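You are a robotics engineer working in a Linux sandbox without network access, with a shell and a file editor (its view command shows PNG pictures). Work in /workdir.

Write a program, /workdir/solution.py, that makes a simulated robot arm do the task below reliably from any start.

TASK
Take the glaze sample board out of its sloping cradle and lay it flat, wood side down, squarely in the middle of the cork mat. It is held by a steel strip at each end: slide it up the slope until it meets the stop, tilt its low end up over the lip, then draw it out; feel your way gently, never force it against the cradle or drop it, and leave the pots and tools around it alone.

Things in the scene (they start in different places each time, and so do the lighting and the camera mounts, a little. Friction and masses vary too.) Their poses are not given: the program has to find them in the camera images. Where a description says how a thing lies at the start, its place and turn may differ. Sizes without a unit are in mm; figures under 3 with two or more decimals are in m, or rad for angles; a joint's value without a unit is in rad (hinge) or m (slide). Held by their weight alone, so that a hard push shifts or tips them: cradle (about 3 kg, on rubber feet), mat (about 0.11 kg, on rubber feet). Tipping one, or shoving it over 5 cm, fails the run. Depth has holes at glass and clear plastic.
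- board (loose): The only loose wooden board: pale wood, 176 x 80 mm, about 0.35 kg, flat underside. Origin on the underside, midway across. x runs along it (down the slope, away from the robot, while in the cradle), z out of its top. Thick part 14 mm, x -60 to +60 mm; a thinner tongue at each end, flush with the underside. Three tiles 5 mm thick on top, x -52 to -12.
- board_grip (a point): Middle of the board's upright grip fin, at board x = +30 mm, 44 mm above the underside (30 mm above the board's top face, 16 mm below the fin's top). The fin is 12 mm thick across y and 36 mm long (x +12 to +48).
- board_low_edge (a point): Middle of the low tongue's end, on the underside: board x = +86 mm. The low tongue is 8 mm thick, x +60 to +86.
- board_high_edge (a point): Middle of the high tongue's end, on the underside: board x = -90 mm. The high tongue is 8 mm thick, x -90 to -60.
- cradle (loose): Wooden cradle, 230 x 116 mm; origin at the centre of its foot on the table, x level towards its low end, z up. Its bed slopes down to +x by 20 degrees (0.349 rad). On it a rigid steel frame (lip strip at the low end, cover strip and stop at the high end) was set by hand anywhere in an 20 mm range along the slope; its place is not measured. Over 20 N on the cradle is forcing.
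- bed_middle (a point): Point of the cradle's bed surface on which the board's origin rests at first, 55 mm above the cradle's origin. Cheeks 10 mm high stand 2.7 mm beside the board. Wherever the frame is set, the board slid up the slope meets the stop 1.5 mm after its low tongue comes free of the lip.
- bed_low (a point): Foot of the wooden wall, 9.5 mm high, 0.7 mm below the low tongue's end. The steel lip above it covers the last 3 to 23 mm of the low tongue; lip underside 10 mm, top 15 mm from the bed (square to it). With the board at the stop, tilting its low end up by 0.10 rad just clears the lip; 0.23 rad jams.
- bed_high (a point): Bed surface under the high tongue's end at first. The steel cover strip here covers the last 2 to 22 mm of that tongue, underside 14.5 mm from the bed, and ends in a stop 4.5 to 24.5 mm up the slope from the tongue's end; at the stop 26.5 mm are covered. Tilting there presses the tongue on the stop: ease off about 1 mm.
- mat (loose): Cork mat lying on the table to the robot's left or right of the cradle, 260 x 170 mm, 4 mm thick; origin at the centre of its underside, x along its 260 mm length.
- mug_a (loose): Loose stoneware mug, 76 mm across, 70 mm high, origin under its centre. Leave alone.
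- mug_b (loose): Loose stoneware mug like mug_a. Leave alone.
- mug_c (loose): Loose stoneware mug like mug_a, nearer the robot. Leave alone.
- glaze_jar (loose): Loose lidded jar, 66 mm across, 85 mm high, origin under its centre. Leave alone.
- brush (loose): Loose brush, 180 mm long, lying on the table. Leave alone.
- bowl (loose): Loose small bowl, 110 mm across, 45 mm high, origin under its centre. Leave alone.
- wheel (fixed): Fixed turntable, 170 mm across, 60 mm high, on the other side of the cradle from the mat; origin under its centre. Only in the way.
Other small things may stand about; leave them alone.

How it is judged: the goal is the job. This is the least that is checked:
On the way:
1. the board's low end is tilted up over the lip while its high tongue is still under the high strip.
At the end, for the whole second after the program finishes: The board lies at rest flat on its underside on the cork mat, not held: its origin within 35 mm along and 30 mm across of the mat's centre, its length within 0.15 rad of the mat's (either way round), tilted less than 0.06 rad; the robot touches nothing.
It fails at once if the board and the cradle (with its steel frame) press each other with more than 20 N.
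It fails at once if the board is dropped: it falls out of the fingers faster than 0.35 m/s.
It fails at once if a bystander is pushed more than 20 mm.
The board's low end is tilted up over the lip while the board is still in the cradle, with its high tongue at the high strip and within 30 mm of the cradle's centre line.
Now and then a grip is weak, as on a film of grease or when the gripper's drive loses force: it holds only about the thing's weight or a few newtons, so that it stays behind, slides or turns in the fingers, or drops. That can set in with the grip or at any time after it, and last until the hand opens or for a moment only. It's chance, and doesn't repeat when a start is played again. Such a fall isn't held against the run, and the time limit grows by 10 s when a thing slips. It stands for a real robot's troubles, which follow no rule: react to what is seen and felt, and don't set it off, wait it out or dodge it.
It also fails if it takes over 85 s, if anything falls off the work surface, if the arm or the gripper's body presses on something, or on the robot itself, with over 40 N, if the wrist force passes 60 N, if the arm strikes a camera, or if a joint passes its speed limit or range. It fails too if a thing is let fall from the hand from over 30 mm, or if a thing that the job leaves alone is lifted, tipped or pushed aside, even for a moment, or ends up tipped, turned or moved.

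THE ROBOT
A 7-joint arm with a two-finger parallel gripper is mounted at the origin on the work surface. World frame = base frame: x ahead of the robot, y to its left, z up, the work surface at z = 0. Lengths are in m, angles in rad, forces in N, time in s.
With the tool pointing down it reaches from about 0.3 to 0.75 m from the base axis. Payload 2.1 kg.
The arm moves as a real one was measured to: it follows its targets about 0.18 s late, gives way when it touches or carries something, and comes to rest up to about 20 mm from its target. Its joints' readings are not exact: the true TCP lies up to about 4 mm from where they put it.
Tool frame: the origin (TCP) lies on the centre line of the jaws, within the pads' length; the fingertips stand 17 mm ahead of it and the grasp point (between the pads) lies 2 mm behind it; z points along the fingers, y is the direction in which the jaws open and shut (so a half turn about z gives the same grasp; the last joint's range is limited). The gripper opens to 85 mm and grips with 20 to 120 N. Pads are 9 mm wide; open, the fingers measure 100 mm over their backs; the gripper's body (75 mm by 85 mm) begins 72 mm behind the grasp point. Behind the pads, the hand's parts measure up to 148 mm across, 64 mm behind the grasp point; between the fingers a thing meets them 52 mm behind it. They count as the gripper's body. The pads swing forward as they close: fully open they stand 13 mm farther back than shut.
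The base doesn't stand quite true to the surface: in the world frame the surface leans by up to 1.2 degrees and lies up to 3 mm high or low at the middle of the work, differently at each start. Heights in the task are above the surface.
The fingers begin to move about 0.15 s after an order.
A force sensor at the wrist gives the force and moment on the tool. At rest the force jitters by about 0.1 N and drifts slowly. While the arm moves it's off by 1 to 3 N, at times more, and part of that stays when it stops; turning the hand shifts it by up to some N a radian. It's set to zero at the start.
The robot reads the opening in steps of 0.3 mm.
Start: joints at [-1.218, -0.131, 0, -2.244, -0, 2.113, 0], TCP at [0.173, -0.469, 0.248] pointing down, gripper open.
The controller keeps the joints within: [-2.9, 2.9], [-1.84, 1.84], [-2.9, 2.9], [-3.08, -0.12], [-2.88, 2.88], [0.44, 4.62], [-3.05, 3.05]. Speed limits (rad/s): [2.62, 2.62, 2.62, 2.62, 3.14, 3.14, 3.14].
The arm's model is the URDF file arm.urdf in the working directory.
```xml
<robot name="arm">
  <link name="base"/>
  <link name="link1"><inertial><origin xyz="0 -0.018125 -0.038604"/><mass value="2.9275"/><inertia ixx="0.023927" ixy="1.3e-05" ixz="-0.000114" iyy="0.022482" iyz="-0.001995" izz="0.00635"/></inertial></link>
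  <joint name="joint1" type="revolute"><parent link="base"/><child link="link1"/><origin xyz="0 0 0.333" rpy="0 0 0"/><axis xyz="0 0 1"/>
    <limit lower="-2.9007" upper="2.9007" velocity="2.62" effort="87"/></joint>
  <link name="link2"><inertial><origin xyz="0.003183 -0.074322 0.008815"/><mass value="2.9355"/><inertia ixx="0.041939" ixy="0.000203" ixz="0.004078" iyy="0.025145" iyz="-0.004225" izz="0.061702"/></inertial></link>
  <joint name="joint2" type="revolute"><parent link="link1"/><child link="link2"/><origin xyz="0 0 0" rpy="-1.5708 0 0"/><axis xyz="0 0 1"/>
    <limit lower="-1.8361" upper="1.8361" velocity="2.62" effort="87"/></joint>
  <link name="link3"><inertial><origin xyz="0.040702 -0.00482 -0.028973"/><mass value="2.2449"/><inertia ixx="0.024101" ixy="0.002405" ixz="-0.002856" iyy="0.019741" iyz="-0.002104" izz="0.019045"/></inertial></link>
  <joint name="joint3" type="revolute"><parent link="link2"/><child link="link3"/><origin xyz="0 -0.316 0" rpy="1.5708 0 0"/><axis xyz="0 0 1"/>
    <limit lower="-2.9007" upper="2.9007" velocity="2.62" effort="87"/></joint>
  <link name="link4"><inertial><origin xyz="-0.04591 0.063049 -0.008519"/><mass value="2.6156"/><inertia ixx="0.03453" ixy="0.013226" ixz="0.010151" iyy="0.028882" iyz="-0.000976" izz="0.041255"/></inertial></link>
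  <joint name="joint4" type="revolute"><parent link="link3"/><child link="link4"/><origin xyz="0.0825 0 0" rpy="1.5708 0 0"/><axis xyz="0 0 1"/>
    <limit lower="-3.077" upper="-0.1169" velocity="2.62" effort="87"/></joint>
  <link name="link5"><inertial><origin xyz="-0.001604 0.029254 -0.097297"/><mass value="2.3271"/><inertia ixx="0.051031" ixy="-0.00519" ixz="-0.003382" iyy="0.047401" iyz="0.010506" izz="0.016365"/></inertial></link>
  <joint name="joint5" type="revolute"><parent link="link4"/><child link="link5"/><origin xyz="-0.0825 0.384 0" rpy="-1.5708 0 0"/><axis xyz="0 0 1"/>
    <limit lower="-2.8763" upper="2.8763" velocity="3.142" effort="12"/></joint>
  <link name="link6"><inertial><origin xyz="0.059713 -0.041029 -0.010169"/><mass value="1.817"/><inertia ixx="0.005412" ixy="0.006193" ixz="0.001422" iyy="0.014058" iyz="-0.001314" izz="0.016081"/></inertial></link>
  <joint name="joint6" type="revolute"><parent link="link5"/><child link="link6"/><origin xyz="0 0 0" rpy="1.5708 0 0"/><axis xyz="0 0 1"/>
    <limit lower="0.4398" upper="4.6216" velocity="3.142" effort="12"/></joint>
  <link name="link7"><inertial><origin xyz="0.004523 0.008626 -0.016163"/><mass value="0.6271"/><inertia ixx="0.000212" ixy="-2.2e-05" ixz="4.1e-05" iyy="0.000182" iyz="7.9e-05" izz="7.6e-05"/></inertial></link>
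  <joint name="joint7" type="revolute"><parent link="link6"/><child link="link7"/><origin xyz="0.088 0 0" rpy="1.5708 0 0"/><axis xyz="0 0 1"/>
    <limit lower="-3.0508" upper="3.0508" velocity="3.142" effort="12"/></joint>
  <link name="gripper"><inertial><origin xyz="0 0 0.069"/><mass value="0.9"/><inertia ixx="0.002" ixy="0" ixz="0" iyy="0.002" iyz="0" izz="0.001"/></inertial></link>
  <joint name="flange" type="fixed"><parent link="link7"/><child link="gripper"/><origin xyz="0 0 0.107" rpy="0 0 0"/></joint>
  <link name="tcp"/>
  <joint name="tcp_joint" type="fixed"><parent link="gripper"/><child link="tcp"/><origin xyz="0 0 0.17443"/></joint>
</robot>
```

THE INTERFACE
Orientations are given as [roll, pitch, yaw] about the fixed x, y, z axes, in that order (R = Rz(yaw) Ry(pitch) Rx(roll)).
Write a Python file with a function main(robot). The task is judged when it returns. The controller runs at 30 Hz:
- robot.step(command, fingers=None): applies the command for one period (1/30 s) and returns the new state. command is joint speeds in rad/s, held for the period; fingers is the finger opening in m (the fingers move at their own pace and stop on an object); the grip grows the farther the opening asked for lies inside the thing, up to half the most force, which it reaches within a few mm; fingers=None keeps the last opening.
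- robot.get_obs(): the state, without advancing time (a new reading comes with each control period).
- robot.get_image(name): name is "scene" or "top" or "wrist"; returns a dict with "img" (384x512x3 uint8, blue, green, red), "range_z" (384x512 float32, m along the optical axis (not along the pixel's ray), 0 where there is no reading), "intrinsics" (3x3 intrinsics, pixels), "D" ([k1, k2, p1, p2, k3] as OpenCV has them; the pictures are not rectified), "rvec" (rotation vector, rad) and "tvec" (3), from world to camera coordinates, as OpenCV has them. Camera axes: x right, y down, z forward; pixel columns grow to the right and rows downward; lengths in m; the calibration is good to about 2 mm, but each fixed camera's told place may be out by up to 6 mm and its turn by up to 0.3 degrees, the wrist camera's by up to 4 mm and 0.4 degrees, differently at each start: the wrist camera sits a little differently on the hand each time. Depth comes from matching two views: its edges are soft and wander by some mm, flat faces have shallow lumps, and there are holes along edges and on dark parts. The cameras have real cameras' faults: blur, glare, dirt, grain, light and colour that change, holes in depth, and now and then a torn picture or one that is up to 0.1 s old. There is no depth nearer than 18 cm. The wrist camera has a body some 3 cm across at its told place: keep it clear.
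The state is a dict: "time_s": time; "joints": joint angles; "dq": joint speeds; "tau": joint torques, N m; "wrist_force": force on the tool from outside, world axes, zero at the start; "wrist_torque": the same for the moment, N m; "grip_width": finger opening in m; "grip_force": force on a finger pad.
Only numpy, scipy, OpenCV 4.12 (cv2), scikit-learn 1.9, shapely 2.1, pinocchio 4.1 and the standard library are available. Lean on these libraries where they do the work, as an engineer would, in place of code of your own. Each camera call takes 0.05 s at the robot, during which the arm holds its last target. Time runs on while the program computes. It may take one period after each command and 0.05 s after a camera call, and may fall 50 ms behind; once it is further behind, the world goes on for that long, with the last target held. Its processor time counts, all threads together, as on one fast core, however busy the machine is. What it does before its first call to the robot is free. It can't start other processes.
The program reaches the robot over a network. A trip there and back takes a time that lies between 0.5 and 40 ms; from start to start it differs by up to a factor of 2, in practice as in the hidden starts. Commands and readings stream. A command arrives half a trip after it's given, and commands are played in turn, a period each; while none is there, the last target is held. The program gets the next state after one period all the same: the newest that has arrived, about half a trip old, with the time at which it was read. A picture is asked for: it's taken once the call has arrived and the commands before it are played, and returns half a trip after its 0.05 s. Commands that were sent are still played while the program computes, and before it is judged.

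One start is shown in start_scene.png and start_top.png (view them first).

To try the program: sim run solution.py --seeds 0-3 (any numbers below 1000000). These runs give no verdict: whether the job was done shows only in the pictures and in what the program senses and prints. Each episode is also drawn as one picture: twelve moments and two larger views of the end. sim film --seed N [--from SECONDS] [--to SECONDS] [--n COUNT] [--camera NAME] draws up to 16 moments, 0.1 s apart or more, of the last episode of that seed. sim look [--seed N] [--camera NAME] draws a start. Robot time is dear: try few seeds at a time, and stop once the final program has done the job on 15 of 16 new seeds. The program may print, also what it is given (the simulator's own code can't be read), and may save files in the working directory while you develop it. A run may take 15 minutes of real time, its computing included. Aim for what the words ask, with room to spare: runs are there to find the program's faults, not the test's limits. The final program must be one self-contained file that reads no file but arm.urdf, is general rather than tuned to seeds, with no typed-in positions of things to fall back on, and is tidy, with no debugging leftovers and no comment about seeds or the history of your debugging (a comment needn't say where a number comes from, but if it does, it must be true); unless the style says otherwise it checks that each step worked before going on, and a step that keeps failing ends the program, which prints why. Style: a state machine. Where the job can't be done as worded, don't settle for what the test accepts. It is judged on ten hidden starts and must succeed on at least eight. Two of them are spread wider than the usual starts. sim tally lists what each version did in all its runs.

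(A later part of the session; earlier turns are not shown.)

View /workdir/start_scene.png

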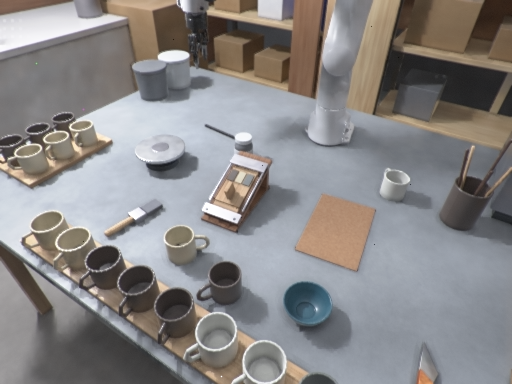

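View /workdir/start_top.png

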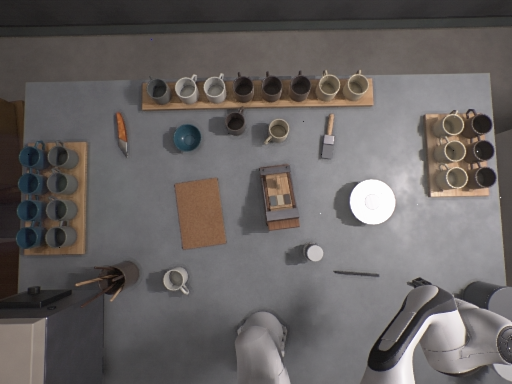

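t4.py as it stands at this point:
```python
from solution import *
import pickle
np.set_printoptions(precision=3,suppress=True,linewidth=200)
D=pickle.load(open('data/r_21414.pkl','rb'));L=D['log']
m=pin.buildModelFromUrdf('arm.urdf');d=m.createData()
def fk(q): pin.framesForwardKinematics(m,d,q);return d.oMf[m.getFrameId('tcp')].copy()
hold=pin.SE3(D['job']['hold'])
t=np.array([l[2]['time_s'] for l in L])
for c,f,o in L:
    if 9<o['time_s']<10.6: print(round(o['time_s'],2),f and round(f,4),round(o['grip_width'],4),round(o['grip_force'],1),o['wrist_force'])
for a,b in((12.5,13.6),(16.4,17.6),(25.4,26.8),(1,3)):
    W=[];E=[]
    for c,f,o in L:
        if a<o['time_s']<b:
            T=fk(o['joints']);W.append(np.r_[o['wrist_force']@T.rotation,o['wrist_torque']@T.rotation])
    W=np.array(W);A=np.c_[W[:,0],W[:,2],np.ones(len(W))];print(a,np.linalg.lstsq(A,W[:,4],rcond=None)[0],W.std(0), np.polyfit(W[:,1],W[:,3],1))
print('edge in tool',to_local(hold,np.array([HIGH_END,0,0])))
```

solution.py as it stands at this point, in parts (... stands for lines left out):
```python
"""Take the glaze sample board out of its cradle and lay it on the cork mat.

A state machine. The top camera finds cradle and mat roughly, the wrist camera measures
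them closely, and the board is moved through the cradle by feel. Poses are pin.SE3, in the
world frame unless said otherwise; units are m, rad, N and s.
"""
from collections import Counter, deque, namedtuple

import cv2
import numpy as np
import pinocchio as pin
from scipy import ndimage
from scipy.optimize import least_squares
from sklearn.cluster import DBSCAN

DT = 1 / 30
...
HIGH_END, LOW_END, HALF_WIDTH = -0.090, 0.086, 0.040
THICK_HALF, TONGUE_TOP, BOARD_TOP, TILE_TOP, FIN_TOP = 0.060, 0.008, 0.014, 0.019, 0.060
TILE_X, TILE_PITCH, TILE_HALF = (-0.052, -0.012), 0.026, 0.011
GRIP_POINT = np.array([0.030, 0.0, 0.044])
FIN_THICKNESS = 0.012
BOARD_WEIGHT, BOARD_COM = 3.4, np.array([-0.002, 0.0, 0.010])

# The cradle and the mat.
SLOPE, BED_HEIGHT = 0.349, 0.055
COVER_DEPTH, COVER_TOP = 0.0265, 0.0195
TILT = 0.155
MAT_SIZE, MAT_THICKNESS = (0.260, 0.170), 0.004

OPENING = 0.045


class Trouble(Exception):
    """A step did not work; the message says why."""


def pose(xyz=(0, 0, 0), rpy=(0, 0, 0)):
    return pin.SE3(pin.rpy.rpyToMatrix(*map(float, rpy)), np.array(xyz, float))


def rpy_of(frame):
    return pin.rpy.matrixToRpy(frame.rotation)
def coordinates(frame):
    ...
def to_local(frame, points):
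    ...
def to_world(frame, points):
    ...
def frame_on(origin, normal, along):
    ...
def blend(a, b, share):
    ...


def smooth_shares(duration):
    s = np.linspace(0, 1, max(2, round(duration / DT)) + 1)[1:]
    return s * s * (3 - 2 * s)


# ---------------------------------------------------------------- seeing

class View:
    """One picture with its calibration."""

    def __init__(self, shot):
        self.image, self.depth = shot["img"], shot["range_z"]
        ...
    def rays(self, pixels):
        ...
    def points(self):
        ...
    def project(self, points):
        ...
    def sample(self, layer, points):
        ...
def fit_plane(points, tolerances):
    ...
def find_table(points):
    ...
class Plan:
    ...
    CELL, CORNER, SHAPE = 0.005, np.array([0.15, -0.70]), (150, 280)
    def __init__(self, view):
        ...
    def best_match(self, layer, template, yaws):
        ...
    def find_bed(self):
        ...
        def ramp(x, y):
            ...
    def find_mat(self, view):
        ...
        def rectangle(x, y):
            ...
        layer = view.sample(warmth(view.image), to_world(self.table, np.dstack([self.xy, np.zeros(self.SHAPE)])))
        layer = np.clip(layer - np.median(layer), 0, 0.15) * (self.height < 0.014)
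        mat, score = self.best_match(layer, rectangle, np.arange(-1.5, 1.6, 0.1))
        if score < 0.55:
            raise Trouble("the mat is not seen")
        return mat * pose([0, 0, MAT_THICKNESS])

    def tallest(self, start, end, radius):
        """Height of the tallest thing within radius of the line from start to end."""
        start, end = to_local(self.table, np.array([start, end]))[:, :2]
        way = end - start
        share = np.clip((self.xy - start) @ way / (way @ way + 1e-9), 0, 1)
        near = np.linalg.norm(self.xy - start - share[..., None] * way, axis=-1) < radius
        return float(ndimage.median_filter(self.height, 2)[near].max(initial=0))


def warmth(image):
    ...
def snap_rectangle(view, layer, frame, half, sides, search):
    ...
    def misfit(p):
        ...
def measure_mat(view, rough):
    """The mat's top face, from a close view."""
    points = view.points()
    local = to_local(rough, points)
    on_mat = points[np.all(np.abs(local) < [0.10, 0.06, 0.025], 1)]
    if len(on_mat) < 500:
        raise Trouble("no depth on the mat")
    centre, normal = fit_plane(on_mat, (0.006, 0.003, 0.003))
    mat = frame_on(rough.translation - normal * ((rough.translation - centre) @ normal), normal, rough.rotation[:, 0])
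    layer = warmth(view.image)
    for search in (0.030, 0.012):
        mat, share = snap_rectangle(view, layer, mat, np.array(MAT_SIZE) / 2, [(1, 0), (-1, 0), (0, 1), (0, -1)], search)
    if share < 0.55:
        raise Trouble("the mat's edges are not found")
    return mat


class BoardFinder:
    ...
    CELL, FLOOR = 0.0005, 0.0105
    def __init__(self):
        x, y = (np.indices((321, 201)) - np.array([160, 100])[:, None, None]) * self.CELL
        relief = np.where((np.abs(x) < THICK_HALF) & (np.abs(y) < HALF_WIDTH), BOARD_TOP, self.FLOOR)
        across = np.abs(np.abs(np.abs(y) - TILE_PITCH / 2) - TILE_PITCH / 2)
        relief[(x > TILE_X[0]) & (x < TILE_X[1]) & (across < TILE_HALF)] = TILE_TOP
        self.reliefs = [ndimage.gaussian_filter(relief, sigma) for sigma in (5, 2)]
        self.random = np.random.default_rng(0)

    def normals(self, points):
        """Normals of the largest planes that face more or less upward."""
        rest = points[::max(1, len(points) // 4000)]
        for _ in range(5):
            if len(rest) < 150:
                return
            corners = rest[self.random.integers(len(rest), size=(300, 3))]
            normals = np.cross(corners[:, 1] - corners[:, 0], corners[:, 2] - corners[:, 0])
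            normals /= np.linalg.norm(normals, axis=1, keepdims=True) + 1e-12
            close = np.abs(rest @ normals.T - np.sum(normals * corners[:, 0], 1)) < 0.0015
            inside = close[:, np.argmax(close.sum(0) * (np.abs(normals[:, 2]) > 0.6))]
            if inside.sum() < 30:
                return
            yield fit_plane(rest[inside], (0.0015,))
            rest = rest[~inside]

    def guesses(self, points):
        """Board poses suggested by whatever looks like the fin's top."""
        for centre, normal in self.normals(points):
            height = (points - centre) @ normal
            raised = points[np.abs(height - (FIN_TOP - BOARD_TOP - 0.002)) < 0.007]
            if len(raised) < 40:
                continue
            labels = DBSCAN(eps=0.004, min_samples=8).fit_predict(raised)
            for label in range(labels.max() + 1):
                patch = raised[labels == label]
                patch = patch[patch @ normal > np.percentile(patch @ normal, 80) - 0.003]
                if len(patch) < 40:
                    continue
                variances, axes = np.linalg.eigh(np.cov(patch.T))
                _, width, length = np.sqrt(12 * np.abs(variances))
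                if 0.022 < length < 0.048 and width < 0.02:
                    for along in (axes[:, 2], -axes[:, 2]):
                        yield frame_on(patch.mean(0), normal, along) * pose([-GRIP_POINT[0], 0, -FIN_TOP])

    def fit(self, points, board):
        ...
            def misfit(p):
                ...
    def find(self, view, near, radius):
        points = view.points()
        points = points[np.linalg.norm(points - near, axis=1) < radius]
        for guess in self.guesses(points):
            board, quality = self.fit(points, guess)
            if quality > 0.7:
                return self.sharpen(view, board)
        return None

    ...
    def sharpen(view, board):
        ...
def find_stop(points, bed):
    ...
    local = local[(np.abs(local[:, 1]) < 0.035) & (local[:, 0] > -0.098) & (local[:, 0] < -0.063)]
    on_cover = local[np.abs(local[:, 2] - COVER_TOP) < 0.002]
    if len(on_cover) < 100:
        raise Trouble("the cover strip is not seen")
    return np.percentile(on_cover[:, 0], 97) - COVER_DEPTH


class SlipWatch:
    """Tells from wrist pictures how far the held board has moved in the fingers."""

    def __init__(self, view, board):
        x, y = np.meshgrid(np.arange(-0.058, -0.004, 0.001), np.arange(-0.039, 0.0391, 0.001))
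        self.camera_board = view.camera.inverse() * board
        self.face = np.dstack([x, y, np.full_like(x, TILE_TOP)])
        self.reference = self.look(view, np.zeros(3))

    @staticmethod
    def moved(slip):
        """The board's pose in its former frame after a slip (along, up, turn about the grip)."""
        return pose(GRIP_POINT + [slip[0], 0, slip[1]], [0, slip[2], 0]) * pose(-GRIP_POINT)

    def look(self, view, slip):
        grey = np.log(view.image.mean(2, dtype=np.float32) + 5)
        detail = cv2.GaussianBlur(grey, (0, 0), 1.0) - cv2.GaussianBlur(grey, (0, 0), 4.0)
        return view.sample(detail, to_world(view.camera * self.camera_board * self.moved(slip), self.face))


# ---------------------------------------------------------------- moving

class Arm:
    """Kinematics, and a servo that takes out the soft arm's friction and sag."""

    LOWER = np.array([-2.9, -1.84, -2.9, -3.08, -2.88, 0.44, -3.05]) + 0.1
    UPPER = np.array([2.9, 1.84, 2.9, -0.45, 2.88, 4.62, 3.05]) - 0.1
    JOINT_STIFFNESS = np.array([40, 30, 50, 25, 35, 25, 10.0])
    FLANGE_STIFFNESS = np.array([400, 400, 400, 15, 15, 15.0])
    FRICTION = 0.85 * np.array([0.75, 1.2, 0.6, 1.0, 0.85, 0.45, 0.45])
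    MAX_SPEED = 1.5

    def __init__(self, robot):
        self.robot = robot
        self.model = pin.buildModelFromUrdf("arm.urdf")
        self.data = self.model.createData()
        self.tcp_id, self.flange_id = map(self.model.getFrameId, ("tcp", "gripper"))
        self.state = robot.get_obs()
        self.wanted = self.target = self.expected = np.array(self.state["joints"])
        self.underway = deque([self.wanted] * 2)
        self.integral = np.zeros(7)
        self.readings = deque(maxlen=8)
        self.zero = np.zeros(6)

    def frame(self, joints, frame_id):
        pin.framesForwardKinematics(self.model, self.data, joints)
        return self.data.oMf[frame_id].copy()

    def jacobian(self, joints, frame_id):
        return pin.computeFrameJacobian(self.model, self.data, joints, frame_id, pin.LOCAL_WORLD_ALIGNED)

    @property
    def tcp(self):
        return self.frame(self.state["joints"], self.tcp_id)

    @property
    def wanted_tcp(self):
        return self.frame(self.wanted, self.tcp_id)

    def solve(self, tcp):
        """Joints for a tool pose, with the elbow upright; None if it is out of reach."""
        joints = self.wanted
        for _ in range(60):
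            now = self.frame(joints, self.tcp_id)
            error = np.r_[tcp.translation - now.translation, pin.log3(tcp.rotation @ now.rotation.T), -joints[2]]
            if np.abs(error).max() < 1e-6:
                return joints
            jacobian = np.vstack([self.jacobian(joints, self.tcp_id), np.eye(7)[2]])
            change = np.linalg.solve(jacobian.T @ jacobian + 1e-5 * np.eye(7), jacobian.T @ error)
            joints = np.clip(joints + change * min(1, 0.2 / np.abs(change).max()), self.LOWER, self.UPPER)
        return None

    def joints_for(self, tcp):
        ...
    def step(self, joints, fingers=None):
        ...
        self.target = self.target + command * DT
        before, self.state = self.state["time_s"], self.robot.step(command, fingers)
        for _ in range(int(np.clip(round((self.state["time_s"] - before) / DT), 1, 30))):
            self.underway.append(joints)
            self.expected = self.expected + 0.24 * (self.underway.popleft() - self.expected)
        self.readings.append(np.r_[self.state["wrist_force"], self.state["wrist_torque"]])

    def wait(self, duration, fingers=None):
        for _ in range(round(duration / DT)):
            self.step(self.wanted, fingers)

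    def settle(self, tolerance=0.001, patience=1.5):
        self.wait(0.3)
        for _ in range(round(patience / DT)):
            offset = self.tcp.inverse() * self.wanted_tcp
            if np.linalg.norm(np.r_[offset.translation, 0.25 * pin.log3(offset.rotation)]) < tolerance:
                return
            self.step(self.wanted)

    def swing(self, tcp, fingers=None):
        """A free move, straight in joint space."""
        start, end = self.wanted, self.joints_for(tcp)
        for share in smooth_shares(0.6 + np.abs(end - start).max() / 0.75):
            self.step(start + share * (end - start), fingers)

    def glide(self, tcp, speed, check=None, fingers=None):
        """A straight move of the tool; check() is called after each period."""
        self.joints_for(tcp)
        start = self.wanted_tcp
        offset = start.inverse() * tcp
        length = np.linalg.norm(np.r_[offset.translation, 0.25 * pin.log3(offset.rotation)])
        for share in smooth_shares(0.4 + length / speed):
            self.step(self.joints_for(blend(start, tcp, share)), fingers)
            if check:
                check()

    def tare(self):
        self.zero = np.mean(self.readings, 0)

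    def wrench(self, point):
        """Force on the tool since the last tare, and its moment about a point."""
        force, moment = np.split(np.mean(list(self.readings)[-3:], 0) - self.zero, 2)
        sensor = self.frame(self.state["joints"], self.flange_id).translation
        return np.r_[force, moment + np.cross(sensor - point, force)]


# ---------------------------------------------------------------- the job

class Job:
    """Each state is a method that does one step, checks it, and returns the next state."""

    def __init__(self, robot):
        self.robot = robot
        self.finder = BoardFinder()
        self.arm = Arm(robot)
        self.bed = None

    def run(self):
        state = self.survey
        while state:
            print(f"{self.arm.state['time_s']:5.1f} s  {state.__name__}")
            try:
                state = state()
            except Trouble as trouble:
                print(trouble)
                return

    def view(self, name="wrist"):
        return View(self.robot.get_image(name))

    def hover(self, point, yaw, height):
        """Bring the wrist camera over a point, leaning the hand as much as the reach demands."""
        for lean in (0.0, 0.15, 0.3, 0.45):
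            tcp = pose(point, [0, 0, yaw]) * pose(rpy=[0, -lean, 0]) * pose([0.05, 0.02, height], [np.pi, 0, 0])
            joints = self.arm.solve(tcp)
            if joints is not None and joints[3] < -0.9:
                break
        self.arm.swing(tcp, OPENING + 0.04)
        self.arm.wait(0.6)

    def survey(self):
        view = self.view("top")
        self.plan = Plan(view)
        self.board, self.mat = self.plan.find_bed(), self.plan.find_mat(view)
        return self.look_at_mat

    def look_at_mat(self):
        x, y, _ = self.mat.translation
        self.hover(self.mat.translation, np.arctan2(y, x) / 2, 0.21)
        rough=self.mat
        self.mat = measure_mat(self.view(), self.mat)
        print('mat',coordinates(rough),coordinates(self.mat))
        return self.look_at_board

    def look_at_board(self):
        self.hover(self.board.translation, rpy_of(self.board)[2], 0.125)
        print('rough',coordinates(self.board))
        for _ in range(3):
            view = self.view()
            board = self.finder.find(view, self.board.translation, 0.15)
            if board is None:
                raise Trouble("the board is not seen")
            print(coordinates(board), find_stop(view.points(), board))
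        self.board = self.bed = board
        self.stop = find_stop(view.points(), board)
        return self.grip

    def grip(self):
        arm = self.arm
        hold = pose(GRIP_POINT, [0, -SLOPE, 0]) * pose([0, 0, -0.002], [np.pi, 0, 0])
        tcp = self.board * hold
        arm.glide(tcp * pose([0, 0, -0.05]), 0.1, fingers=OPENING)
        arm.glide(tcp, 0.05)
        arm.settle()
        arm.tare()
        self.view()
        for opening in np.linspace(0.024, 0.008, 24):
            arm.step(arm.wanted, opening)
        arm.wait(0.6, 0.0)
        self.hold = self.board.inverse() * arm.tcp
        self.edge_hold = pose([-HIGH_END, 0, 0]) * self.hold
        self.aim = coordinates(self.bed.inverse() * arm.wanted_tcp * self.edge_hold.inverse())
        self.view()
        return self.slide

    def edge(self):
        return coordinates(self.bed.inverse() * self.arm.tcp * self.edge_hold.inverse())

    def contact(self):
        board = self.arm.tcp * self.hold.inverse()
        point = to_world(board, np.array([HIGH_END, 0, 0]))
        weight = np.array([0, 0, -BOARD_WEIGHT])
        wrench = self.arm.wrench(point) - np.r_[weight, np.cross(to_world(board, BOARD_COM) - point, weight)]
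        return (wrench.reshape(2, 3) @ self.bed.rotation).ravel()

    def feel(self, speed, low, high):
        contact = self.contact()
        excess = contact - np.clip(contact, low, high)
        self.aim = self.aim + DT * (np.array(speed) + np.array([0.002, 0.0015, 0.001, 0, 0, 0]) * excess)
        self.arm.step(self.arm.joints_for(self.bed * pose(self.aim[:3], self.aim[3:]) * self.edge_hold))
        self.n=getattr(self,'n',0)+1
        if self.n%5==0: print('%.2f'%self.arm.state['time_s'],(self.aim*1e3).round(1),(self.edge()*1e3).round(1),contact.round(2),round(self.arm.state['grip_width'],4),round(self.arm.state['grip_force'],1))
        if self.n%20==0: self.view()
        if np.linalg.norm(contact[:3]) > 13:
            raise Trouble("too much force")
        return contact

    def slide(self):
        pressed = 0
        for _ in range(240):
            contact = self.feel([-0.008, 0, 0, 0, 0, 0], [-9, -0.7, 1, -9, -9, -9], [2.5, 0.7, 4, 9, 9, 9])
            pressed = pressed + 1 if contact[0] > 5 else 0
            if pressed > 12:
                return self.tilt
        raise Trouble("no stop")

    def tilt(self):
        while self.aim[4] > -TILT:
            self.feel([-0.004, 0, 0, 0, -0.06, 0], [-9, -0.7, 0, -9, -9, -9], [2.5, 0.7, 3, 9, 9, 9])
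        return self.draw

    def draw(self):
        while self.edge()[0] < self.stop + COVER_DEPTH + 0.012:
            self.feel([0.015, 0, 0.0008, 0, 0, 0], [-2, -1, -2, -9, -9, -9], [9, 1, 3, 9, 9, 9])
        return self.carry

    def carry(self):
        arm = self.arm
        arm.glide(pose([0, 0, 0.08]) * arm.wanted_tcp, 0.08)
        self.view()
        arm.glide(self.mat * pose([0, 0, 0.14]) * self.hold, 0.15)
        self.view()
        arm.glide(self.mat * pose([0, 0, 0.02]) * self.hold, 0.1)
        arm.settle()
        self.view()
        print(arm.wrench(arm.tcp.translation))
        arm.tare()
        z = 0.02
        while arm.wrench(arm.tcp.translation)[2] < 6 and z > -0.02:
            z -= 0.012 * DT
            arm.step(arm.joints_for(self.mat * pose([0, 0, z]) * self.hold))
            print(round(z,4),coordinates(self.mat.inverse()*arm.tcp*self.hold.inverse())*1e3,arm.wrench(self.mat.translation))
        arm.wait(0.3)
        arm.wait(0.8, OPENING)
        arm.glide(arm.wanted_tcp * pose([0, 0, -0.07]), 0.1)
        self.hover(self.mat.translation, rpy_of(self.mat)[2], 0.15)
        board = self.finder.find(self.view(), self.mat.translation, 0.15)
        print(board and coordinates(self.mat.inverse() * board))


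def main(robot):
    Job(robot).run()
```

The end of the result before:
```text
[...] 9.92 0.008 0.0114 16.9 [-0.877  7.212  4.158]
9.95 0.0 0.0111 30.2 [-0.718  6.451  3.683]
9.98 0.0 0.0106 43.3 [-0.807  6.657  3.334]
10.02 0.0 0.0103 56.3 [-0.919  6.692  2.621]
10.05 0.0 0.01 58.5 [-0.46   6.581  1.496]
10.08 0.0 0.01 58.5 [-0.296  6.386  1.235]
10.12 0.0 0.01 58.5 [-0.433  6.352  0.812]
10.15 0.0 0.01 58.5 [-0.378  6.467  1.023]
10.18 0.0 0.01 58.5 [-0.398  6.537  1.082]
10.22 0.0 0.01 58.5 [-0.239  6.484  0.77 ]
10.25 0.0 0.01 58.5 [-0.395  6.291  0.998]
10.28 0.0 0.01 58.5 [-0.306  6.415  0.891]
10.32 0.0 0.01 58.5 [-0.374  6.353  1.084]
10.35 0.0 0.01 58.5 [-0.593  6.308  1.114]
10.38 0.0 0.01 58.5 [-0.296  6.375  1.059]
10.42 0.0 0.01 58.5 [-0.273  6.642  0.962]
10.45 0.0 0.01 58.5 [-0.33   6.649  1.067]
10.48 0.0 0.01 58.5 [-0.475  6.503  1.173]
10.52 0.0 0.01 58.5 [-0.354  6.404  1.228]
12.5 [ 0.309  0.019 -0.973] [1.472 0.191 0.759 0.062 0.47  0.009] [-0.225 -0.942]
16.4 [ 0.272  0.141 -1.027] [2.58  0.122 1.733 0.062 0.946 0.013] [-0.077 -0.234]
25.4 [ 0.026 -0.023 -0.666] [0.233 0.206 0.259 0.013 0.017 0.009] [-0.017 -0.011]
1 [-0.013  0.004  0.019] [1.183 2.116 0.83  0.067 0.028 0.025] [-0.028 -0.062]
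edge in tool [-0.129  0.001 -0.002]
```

```bash
cd /workdir; python3 - <<'E'
s=open('solution.py').read()
a=s.index('class SlipWatch');b=s.index('# ---------------------------------------------------------------- moving')
s=s[:a]+'''class SlipWatch:
    """Follows the held board's tiles in wrist pictures, to tell how it has moved in the fingers.

    A slip is (along the board, up from its top, turn about the jaws' axis).
    """

    SCALE = np.array([0.010, 0.005, 0.3])

    def __init__(self, view, board):
        x, y = np.meshgrid(np.arange(-0.056, -0.007, 0.0015), np.arange(-0.039, 0.0391, 0.0015))
        self.face = np.dstack([x, y, np.full_like(x, TILE_TOP)])
        self.in_camera = view.camera.inverse() * board
        self.slip = np.zeros(3)
        self.reference = self.pattern(view, self.detail(view, 1.0), self.slip)
        self.coarse_reference = self.pattern(view, self.detail(view, 2.5), self.slip)

    @staticmethod
    def motion(slip):
        """The slipped board's pose in the frame it had when it was gripped."""
        return pose(GRIP_POINT + [slip[0], 0, slip[1]], [0, slip[2], 0]) * pose(-GRIP_POINT)

    @classmethod
    def size(cls, slip):
        """How far a slip has moved the tiles."""
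        tiles = np.array([np.mean(TILE_X), 0, TILE_TOP])
        return np.linalg.norm(to_world(cls.motion(slip), tiles) - tiles)

    @staticmethod
    def detail(view, blur):
        grey = np.log(view.image.mean(2, dtype=np.float32) + 5)
        return cv2.GaussianBlur(grey, (0, 0), blur) - cv2.GaussianBlur(grey, (0, 0), 3 * blur)

    def pattern(self, view, detail, slip):
        values = view.sample(detail, to_world(view.camera * self.in_camera * self.motion(slip), self.face)).ravel()
        values = values - values.mean()
        return values / (np.linalg.norm(values) + 1e-9)

    def align(self, view, detail, reference, slip):
        def misfit(p):
            return np.r_[self.pattern(view, detail, (p - 10) * self.SCALE) - reference, 0.03 * (p - 10)]

        # The unknowns are offset by 10 so that the relative difference step is a useful size.
        fit = least_squares(misfit, slip / self.SCALE + 10, diff_step=0.003, x_scale=0.1, max_nfev=8, xtol=1e-3)
        return (fit.x - 10) * self.SCALE, 1 - fit.cost

    def update(self, view):
        """Measure the slip anew; False if the tiles are not recognised."""
        fine = self.detail(view, 1.0)
        slip, likeness = self.align(view, fine, self.reference, self.slip)
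        if likeness < 0.75:
            coarse = self.detail(view, 2.5)
            starts = [np.array([along, up, turn]) for along in np.arange(-0.015, 0.016, 0.005)
                      for up in (0, -0.012) for turn in np.arange(-1.05, 0.2, 0.15)]
            start = max(starts, key=lambda s: self.pattern(view, coarse, s) @ self.coarse_reference)
            start, _ = self.align(view, coarse, self.coarse_reference, start)
            slip, likeness = max((slip, likeness), self.align(view, fine, self.reference, start), key=lambda r: r[1])
        if likeness < 0.55:
            return False
        self.slip = slip
        return True


'''+s[b:]

a=s.index('    def wait(self');
s=s[:a]+'''    def wait(self, duration, fingers=None):
        self.velocity = np.zeros(6)
        for _ in range(round(duration / DT)):
            self.step(self.wanted, fingers)

    def settle(self):
        """Wait, but not for ever, until the tool has caught up with its wanted pose."""
        self.wait(0.3)
        for _ in range(45):
            if np.linalg.norm(gap(self.tcp, self.wanted_tcp)) < 0.001:
                break
            self.wait(DT)

    def swing(self, joints, fingers=None):
        """A free move, straight in joint space."""
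        start = self.wanted
        for s in np.linspace(0, 1, round((0.6 + np.abs(joints - start).max() / 0.75) / DT)):
            self.step(start + s * s * (3 - 2 * s) * (joints - start), fingers)
        self.wait(0.5)

    def steer(self, tcp, speed, fingers=None):
        """One period of a smooth move towards a tool pose; returns the distance left."""
        now = self.wanted_tcp
        way = gap(now, tcp)
        distance = np.linalg.norm(way)
        self.velocity += 0.3 * (way * min(3.5, speed / (distance + 1e-9)) - self.velocity)
        shift, turn = np.split(self.velocity * DT, 2)
        self.step(self.joints_for(pin.SE3(pin.exp3(turn / LEVER) @ now.rotation, now.translation + shift)), fingers)
        return distance

    def glide(self, tcp, speed, tolerance, check=None, fingers=None):
        """A straight move to within tolerance of a tool pose; check() is called each period."""
        self.joints_for(tcp)
        while self.steer(tcp, speed, fingers) > tolerance:
            if check:
                check()

    def tare(self):
        self.zero = np.mean(self.readings, 0)

    def wrench(self, point):
        """Force on the tool since the last tare, and its moment about a point."""
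        force, moment = np.split(np.mean(list(self.readings)[-3:], 0) - self.zero, 2)
        sensor = self.frame(self.state["joints"], self.sensor_id).translation
        return np.r_[force, moment + np.cross(sensor - point, force)]

    @property
    def force(self):
        return self.wrench(np.zeros(3))[:3]


# ---------------------------------------------------------------- the job

class Job:
    """Each state is a method that does one step, checks it, and returns the next state.

    In the cradle the board is steered by its high edge: `aim` is that edge's wanted
    (x, y, z, roll, pitch, yaw) in the bed's frame. Tilting up is a negative pitch.
    """

    ATTEMPTS = 4
    EDGE = pose([HIGH_END, 0, 0])
    GRASP = pose(GRIP_POINT, [0, -SLOPE, 0]) * pose([0, 0, -0.002], [np.pi, 0, 0])
    COMPLIANCE = np.array([0.002, 0.002, 0.0015, 0, 0.15, 0.08])

    def __init__(self, robot):
        self.robot = robot
        self.finder = BoardFinder()
        self.arm = Arm(robot)
        self.home = self.arm.wanted
        self.plan = self.mat = self.board = self.bed = self.stop = None
        self.gripped = self.watch = self.aim = None
        self.last_watched = 0.0

    def run(self):
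        after_trouble = {
            self.survey: self.survey, self.look_at_mat: self.survey, self.look_at_cradle: self.survey,
            self.grip: self.let_go, self.slide: self.put_back, self.tilt: self.put_back,
            self.draw: self.put_back, self.lift: self.put_back, self.put_back: self.let_go,
            self.carry: self.lower, self.lower: self.lower, self.lay_down: self.let_go,
            self.let_go: self.let_go, self.inspect: self.inspect,
        }
        failures = Counter()
        state = self.survey
        while state:
            print(f"{self.arm.state['time_s']:5.1f} s  {state.__name__}")
            try:
                state = state()
            except Trouble as trouble:
                print(f"{state.__name__} failed: {trouble}")
                failures[state] += 1
                if failures[state] >= self.ATTEMPTS:
                    print(f"giving up: {state.__name__} failed {self.ATTEMPTS} times")
                    if after_trouble[state] == self.put_back:
                        with suppress(Trouble):
                            self.put_back()
                            self.let_go()
                    return
                state = self.let_go if isinstance(trouble, Lost) else after_trouble[state]
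        print("done: the board lies in the middle of the mat")

    # Looking

    def view(self, name="wrist"):
        return View(self.robot.get_image(name))

    def hover(self, point, yaw, height):
        """Bring the wrist camera over a point, leaning the hand as much as the reach demands."""
        for lean in (0.0, 0.15, 0.3, 0.45):
            tcp = pose(point, [0, 0, yaw]) * pose(rpy=[0, -lean, 0]) * pose([0.05, 0.02, height], [np.pi, 0, 0])
            tcp.translation[2] = max(tcp.translation[2], HOVER_FLOOR)
            joints = self.arm.solve(tcp)
            if joints is not None and joints[3] < -0.9:
                self.arm.swing(joints, WIDE_OPEN)
                return
        raise Trouble("no viewpoint is within reach")

    def measure(self, find):
        """The mean of two poses that find(view) gives and that agree, or None."""
        found = []
        for _ in range(4):
            new = find(self.view())
            if new is not None:
                for old in found:
                    if np.linalg.norm(gap(old, new)) < 0.004:
                        return pin.SE3.Interpolate(old, new, 0.5)
                found.append(new)
        return None

    def measure_board(self, rough):
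        yaw = (rpy_of(rough)[2] + np.pi / 2) % np.pi - np.pi / 2
        self.hover(rough.translation, yaw, 0.125)
        return self.measure(lambda view: self.finder.find(view, rough.translation, 0.16))

    def search_board(self):
        """Look for a fallen board from higher up, from the cradle to the mat."""
        for spot in (self.board.translation, self.bed.translation, self.mat.translation):
            self.hover([spot[0], spot[1], 0], np.arctan2(spot[1], spot[0]) / 2, 0.26)
            for _ in range(2):
                rough = self.finder.find(self.view(), spot, 0.33)
                if rough is not None:
                    return self.measure_board(rough)
        return None

    # Holding

    @property
    def hold(self):
        """The tool's pose in the board's frame."""
        return self.watch.motion(self.watch.slip).inverse() * self.gripped

    def slipped(self, period=0.35):
        """Whether the board has moved in the fingers, by a new picture once in a period."""
        if self.arm.state["grip_width"] < FIN_THICKNESS / 2:
            raise Lost("the board is no longer between the fingers")
        if self.arm.state["time_s"] - self.last_watched < period:
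            return False
        self.last_watched = self.arm.state["time_s"]
        for _ in range(2):
            recognised = self.watch.update(self.view())
            self.board = self.arm.tcp * self.hold.inverse()
            if recognised and self.watch.size(self.watch.slip) < 0.0035:
                return False
        return True

    def check_grip(self):
        if self.slipped():
            raise Trouble("the board has slipped in the fingers")
        if self.arm.state["grip_force"] < 20:
            raise Trouble("the grip has gone weak")

    def check_free(self):
        if np.linalg.norm(self.arm.force) > 12:
            raise Trouble("something is in the way")

    def edge(self, tcp):
        """The high edge's coordinates in the bed's frame, with the tool at tcp."""
        return coordinates(self.bed.inverse() * tcp * self.gripped.inverse() * self.EDGE)

    def in_cradle(self, board):
        x, y, z, _, _, yaw = coordinates(self.bed.inverse() * board * self.EDGE)
        return -0.01 < x - self.stop < 0.09 and abs(y) < 0.02 and abs(z) < 0.012 and abs(yaw) < 0.2

    def contact(self):
        """The cradle's force on the board and its moment about the high edge, in the bed's axes."""
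        board = self.arm.tcp * self.gripped.inverse()
        edge = (board * self.EDGE).translation
        weight = np.array([0, 0, -BOARD_WEIGHT])
        wrench = self.arm.wrench(edge) - np.r_[weight, np.cross(to_world(board, BOARD_COM) - edge, weight)]
        return (wrench.reshape(2, 3) @ self.bed.rotation).ravel()

    def feel(self, speed, bands, fingers=None):
        """One period of moving the high edge, giving way where the contact leaves its band.

        Both arguments are dicts by axis; an axis without a band does not give way.
        """
        contact = self.contact()
        for i, axis in enumerate(("x", "y", "z", "roll", "pitch", "yaw")):
            excess = contact[i] - np.clip(contact[i], *bands.get(axis, (-np.inf, np.inf)))
            self.aim[i] += DT * (speed.get(axis, 0) + self.COMPLIANCE[i] * excess)
        tcp = self.bed * pose(self.aim[:3], self.aim[3:]) * self.EDGE.inverse() * self.gripped
        self.arm.step(self.arm.joints_for(tcp), fingers)
        return contact

    def feel_gently(self, speed, bands):
        """feel(), with an eye on the forces and on the grip."""
        contact = self.feel(speed, {"y": (-0.4, 0.4), **bands})
        if np.linalg.norm(contact[:3]) > 12 or abs(contact[4]) > 1.2:
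            raise Trouble("the board is caught in the cradle")
        self.check_grip()
        return contact

    def lowest_point(self, tcp):
        """Height of the held board's lower end over the mat, with the tool at tcp."""
        ends = np.array([[HIGH_END, 0, 0], [LOW_END, 0, 0]])
        return to_world(self.mat.inverse() * tcp * self.hold.inverse(), ends)[:, 2].min()

    def over_mat(self, clearance):
        """Tool pose that holds the board's lower end at a clearance over its place on the mat."""
        tcp = self.mat * self.gripped
        board = self.mat.inverse() * tcp * self.hold.inverse()
        end = np.array([HIGH_END if rpy_of(board)[1] < 0 else LOW_END, 0, 0])
        shift = end + [0, 0, clearance] - to_world(board, end)
        return pin.SE3(tcp.rotation, tcp.translation + self.mat.rotation @ shift)

    # States

    def survey(self):
        if np.abs(self.arm.wanted - self.home).max() > 0.01:
            self.arm.swing(self.home)
        view = self.view("top")
        self.plan = Plan(view)
        self.board, self.mat = self.plan.find_bed(), self.plan.find_mat(view)
        return self.look_at_mat

    def look_at_mat(self):
        self.hover(self.mat.translation, np.clip(rpy_of(self.mat)[2], -0.6, 0.6), 0.21)
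        mat = self.measure(lambda view: measure_mat(view, self.mat))
        if mat is None:
            raise Trouble("the mat's edges are not found")
        self.mat = mat
        return self.look_at_cradle

    def look_at_cradle(self):
        board = self.measure_board(self.board)
        if board is None:
            raise Trouble("the board is not seen in the cradle")
        self.board = self.bed = board
        self.stop = find_stop(np.vstack([self.view().points() for _ in range(2)]), board)
        return self.grip

    def grip(self):
        arm = self.arm
        tcp = self.board * self.GRASP
        arm.tare()
        arm.glide(tcp * pose([0, 0, -0.06]), 0.15, 0.004, self.check_free, OPENING)
        arm.glide(tcp, 0.06, 0.0005, self.check_free)
        arm.settle()
        if np.linalg.norm(gap(arm.tcp, tcp)) > 0.005:
            raise Trouble("the hand has not reached the fin")
        arm.tare()
        self.gripped = self.board.inverse() * arm.tcp
        for opening in np.r_[np.linspace(0.026, 0.009, 30), np.zeros(20)]:
            sideways = arm.force @ tcp.rotation[:, 1]
            give = 0.002 * DT * (sideways - np.clip(sideways, -0.4, 0.4))
            arm.step(arm.joints_for(arm.wanted_tcp * pose([0, give, 0])), opening)
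        if abs(arm.state["grip_width"] - FIN_THICKNESS) > 0.004 or arm.state["grip_force"] < 20:
            raise Trouble("the fingers have no firm hold of the fin")
        self.watch = SlipWatch(self.view(), arm.tcp * self.gripped.inverse())
        self.aim = self.edge(arm.wanted_tcp)
        if not self.in_cradle(self.board):
            return self.carry
        return self.slide if self.aim[4] > -0.05 else self.tilt

    def slide(self):
        """Up the slope until the stop pushes back, and square against it."""
        pressed = 0
        for _ in range(round(9 / DT)):
            bands = {"x": (-np.inf, 3.0), "z": (0.5, 3.0)}
            if pressed:
                bands["yaw"] = (-0.08, 0.08)
            contact = self.feel_gently({"x": -0.007}, bands)
            to_go = self.edge(self.arm.tcp)[0] - self.stop
            if to_go < -0.008:
                raise Trouble("no stop is felt where it was seen")
            pressed += contact[0] > 4.8 and to_go < 0.005
            if pressed > (12 if abs(contact[5]) < 0.13 else 45):
                return self.tilt
        raise Trouble("the board does not reach the stop")

    def tilt(self):
        """Raise the low end about the high edge, leaning on the stop until the lip is passed."""
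        from_bed = self.aim[4] > -0.05
        for _ in range(round(6 / DT)):
            pitch = self.edge(self.arm.tcp)[4]
            if pitch < -TILT + 0.015 and self.aim[4] <= -TILT:
                return self.draw
            speed = {"x": -0.004 * (from_bed and pitch > -0.08), "pitch": -0.06 * (self.aim[4] > -TILT)}
            self.feel_gently(speed, {"x": (-np.inf, 2.5), "z": (0.0, 2.5), "yaw": (-0.1, 0.1)})
        raise Trouble("the low end does not come up")

    def draw(self):
        """Down the slope, over the lip, until the high tongue is out from under its strip."""
        for _ in range(round(7 / DT)):
            if self.edge(self.arm.tcp)[0] > self.stop + COVER_DEPTH + 0.010:
                return self.lift
            self.feel_gently({"x": 0.015, "z": 0.0008}, {"x": (-2.5, np.inf), "z": (-1.5, 2.0)})
        raise Trouble("the board does not come out from under the strip")

    def lift(self):
        """Square to the bed, until the high edge is above the steel frame."""
        for _ in range(round(4 / DT)):
            if self.edge(self.arm.tcp)[2] > COVER_TOP + 0.005:
                return self.carry
            self.feel_gently({"z": 0.025}, {"z": (-3.0, np.inf)})
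        raise Trouble("the board does not lift off the cradle")

    def put_back(self):
        """Lower the board until the cradle carries both its ends."""
        for _ in range(round(6 / DT)):
            x, _, z, _, pitch, _ = self.edge(self.arm.tcp)
            aloft = z > 0.004
            speed = {"x": -0.004 * (x - self.stop < 0.004), "z": -0.025 if self.aim[2] > 0.002 else -0.002,
                     "pitch": 0.1 * (not aloft and self.aim[4] < 0)}
            contact = self.feel(speed, {"x": (-2, 2), "y": (-0.4, 0.4), "z": (-1, 4), "pitch": (-0.5, 0.5)})
            if contact[2] > 2.5 and contact[4] < -0.55 or not aloft and pitch > -0.01:
                break
        else:
            raise Trouble("the board is not felt to rest on the cradle")
        self.board = self.arm.tcp * self.hold.inverse()
        return self.let_go

    def carry(self):
        """Up over whatever stands on the way, then across to the mat."""
        arm = self.arm
        if self.board.rotation[:, 0] @ self.mat.rotation[:, 0] < 0:
            self.mat = self.mat * pose(rpy=[0, 0, np.pi])
        height = self.plan.height_to_clear(self.board.translation, self.mat.translation, 0.13) + 0.02
        start = arm.wanted_tcp
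        arm.velocity = np.zeros(6)
        for _ in range(round(12 / DT)):
            goal, now = self.over_mat(height), arm.wanted_tcp
            shortfall = height - self.lowest_point(now)
            if shortfall > 0.02:
                turned = goal.rotation if now.translation[2] > start.translation[2] + 0.02 else now.rotation
                goal = pin.SE3(turned, np.r_[now.translation[:2], max(goal.translation[2], now.translation[2] + shortfall)])
            if arm.steer(goal, 0.16) < 0.015:
                return self.lower
            self.slipped(0.5)
            self.check_free()
        raise Trouble("the mat is not reached")

    def lower(self):
        """Down to just over the mat."""
        arm = self.arm
        arm.tare()
        for _ in range(round(8 / DT)):
            near = self.lowest_point(arm.wanted_tcp) < 0.06
            if arm.steer(self.over_mat(0.014), 0.06 if near else 0.12) < 0.002 or arm.force[2] > 5:
                return self.lay_down
            self.slipped(0.5)
        raise Trouble("the board does not get down to the mat")

    def lay_down(self):
        """Touch down, roll a board that hangs askew flat about its lower end, and press lightly."""
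        arm = self.arm
        arm.wait(0.4)
        if arm.force[2] < 5:
            arm.tare()
        self.slipped(0)
        board = self.mat.inverse() * arm.wanted_tcp * self.hold.inverse()
        askew = slant = rpy_of(board)[1]
        if abs(askew) < 0.04:
            askew = slant = 0.0
        end = np.array([HIGH_END if askew < 0 else LOW_END, 0, 0])
        place, grip_from_end = to_world(board, end), self.mat.inverse() * arm.wanted_tcp
        grip_from_end.translation -= place
        firm = 10.0 if askew else 5.0
        touched = False
        for _ in range(round(12 / DT)):
            along, _, up = arm.force @ self.mat.rotation
            if up > firm and slant == 0:
                self.board = self.mat
                return self.let_go
            touched = touched or up > 1.5 or place[2] < -0.006
            if touched:
                slant -= np.clip(slant, -0.3 * DT, 0.3 * DT)
            sink = 0.012 if slant == 0 or not touched else 0.002 * np.clip(3 - max(up - 5, 0), -10, 1)
            place += DT * np.array([0.002 * (along - np.clip(along, -2, 2)), 0, -sink])
            rolled = pose(place, [0, slant - askew, 0]) * grip_from_end
            if self.mat.inverse().act(arm.tcp.translation)[2] < GRIP_POINT[2] - 0.018:
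                break
            hand = pose(rpy=[0, np.clip(slant - askew, -0.2, 0.3), 0]).rotation @ grip_from_end.rotation
            arm.step(arm.joints_for(self.mat * pin.SE3(hand, rolled.translation)))
        self.board = self.mat
        raise Trouble("the mat is not felt under the board")

    def let_go(self):
        arm = self.arm
        for opening in np.linspace(0.009, 0.018, 12):
            arm.step(arm.wanted, max(opening, arm.state["grip_width"] - 0.001))
        arm.wait(0.5, OPENING)
        if arm.state["grip_width"] < 0.025:
            raise Trouble("the fingers do not open")
        clear = arm.wanted_tcp * pose([0, 0, -0.05])
        arm.glide(clear, 0.1, 0.01)
        clear.translation[2] = max(clear.translation[2], HOVER_FLOOR)
        arm.glide(clear, 0.2, 0.005)
        return self.inspect

    def inspect(self):
        """See where the board has come to lie: finish, or take it up again."""
        board = self.measure_board(self.board)
        if board is None:
            board = self.search_board()
        if board is None:
            raise Trouble("the board is not seen lying with its fin up")
        self.board = board
        x, y, z, roll, pitch, yaw = coordinates(self.mat.inverse() * board)
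        print(f"board from the mat's middle: {1e3 * x:.0f}, {1e3 * y:.0f}, {1e3 * z:.0f} mm, "
              f"turned {np.arcsin(np.sin(yaw)):.3f} rad, tilted {np.hypot(roll, pitch):.3f} rad")
        if np.hypot(x, y) < 0.015 and abs(z) < 0.008 and abs(np.sin(yaw)) < 0.07 and np.hypot(roll, pitch) < 0.04:
            return None
        return self.grip


def main(robot):
    Job(robot).run()
'''
s=s.replace("from collections import Counter, deque, namedtuple\n","from collections import Counter, deque\nfrom contextlib import suppress\n")
s=s.replace('''OPENING = 0.045
''','''# The hand.
OPENING, WIDE_OPEN = 0.045, 0.085
HOVER_FLOOR = 0.17  # the empty hand travels no lower than this
LEVER = 0.25  # weighs a turn against a shift
''')
s=s.replace('''def pose(xyz''','''class Lost(Trouble):
    """The board has left the fingers."""


def pose(xyz''',1)
a=s.index('def blend');b=s.index('# ---------------------------------------------------------------- seeing')
s=s[:a]+'''def gap(a, b):
    """Shift and turn from pose a to pose b, both as lengths."""
    return np.r_[b.translation - a.translation, LEVER * pin.log3(b.rotation @ a.rotation.T)]


'''+s[b:]
s=s.replace('''self.tcp_id, self.flange_id = map(self.model.getFrameId, ("tcp", "gripper"))''','''self.tcp_id, self.flange_id, self.sensor_id = map(self.model.getFrameId, ("tcp", "gripper", "link7"))''')
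s=s.replace('''        self.readings = deque(maxlen=8)
''','''        self.velocity = np.zeros(6)
        self.readings = deque(maxlen=8)
''')
s=s.replace('''    def tallest(self, start, end, radius):
        """Height of the tallest thing within radius of the line from start to end."""''','''    def height_to_clear(self, start, end, radius):
        """A height above everything within radius of the line from start to end."""''')
s=s.replace('''        return float(ndimage.median_filter(self.height, 2)[near].max(initial=0))''','''        tallest = float(ndimage.median_filter(self.height, 2)[near].max(initial=0))
        # Thin rims read too low, so whatever stands up at all is taken to be as tall as the pots.
        return max(tallest, POT_HEIGHT if tallest > 0.025 else 0.025)''')
s=s.replace('''MAT_THICKNESS = (0.260, 0.170), 0.004
''','''MAT_THICKNESS = (0.260, 0.170), 0.004
POT_HEIGHT = 0.085
''').replace("# The cradle and the mat.","# The cradle, the mat and the pots.")
s=s.replace('''    """The mat's top face, from a close view."""''','''    """The mat's top face from a close view, or None."""''')
s=s.replace('''        raise Trouble("no depth on the mat")''','''        return None''')
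s=s.replace('''    if share < 0.55:
        raise Trouble("the mat's edges are not found")
    return mat''','''    return mat if share > 0.55 else None''')
s=s.replace('''        for centre, normal in self.normals(points):
            height = (points - centre) @ normal
            raised = points[np.abs(height - (FIN_TOP - BOARD_TOP - 0.002)) < 0.007]
''','''        for (centre, normal), level in product(self.planes(points), (FIN_TOP - BOARD_TOP - 0.002, FIN_TOP)):
            raised = points[np.abs((points - centre) @ normal - level) < 0.007]
''').replace('''    def normals(self, points):
        """Normals of the largest planes that face more or less upward."""''','''    def planes(self, points):
        """The largest planes that face more or less upward."""''').replace("from contextlib import suppress\n","from contextlib import suppress\nfrom itertools import product\n")
open('solution.py','w').write(s)
E
cat > t5.py <<'E'
from solution import *
import pickle,time,sys
np.set_printoptions(precision=4,suppress=True,linewidth=200)
D=pickle.load(open('data/r_21414.pkl','rb'));ims=[(View(im),o) for n,im,o in D['ims'] if n=='wrist']
w=SlipWatch(ims[5][0],pin.SE3(D['job']['bed']))
for v,o in ims[6:21]:
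    t=time.process_time();r=w.update(v);t=time.process_time()-t
    print(r,w.slip,round(w.size(w.slip)*1e3,2),w.align(v,w.detail(v,1.),w.reference,w.slip)[1],t)
# synthetic slips through the tile-plane homography
v=ims[19][0]
for slip in ([.004,0,0],[0,0,-.06],[0,-.004,0],[.01,0,-.2],[0,-.01,-.5],[0,0,-.9],[0.005,-.02,-.7],[0,0,.15]):
    c=np.array([[[-.06,-.04,.019],[-.06,.04,.019],[0,.04,.019],[0,-.04,.019]]]);B=v.camera*w.in_camera
    H=cv2.getPerspectiveTransform(v.project(to_world(B,c))[0],v.project(to_world(B*w.motion(slip),c))[0])
    import copy;u=copy.copy(v);u.image=cv2.warpPerspective(v.image,H,(512,384));w.slip=np.zeros(3)
    t=time.process_time();r=w.update(u);print(slip,r,w.slip,round(w.size(w.slip)*1e3,1),round(w.size(np.array(slip))*1e3,1),time.process_time()-t)
E
OMP_NUM_THREADS=1 OPENBLAS_NUM_THREADS=1 python3 t5.py
```

```text
True [-0.      0.0002  0.008 ] 0.69 0.9921233256170797 0.0075117199999999995
True [0.     0.0001 0.0055] 0.41 0.9845894335218617 0.006412799999999996
True [ 0.0002 -0.0002  0.01  ] 0.41 0.9394152163792264 0.007729100000000044
True [ 0.0002 -0.0001  0.0007] 0.19 0.9503676555430227 0.007184570000000057
True [ 0.0002 -0.0001  0.0136] 0.71 0.9640987754195136 0.006722629999999952
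True [ 0.0004 -0.0009  0.0141] 0.08 0.9412979069641214 0.006385450000000015
True [ 0.0005 -0.0011  0.0154] 0.22 0.890662751054317 0.006028670000000069
True [ 0.0003 -0.0005  0.0009] 0.5 0.8368475796486241 0.008633470000000032
True [ 0.0002 -0.0003  0.0084] 0.21 0.8479112891307368 0.006453150000000019
True [ 0.0001 -0.0001  0.0167] 1.01 0.8390894007360606 0.006709790000000049
True [-0.0002  0.0005  0.0025] 0.67 0.8265571893789891 0.008502059999999978
True [-0.0002  0.0005 -0.0044] 0.22 0.8224489991043268 0.006906770000000062
True [-0.0002  0.0005 -0.0044] 0.22 0.598475234679587 0.03735327999999993
False [-0.0002  0.0005 -0.0044] 0.22 0.27959592790319887 0.03716494999999986
False [-0.0002  0.0005 -0.0044] 0.22 0.48744918068854926 0.038926070000000035
[0.004, 0, 0] False [0. 0. 0.] 0.0 4.0 0.045158269999999945
[0, 0, -0.06] False [0. 0. 0.] 0.0 4.0 0.04222821999999993
[0, -0.004, 0] False [0. 0. 0.] 0.0 4.0 0.04219514000000002
[0.01, 0, -0.2] False [0. 0. 0.] 0.0 20.1 0.04372181000000008
[0, -0.01, -0.5] False [0. 0. 0.] 0.0 41.6 0.04401856000000004
[0, 0, -0.9] False [0. 0. 0.] 0.0 58.2 0.03676539999999995
[0.005, -0.02, -0.7] False [0. 0. 0.] 0.0 64.8 0.04110404000000001
[0, 0, 0.15] False [0. 0. 0.] 0.0 10.0 0.03907987000000013
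```

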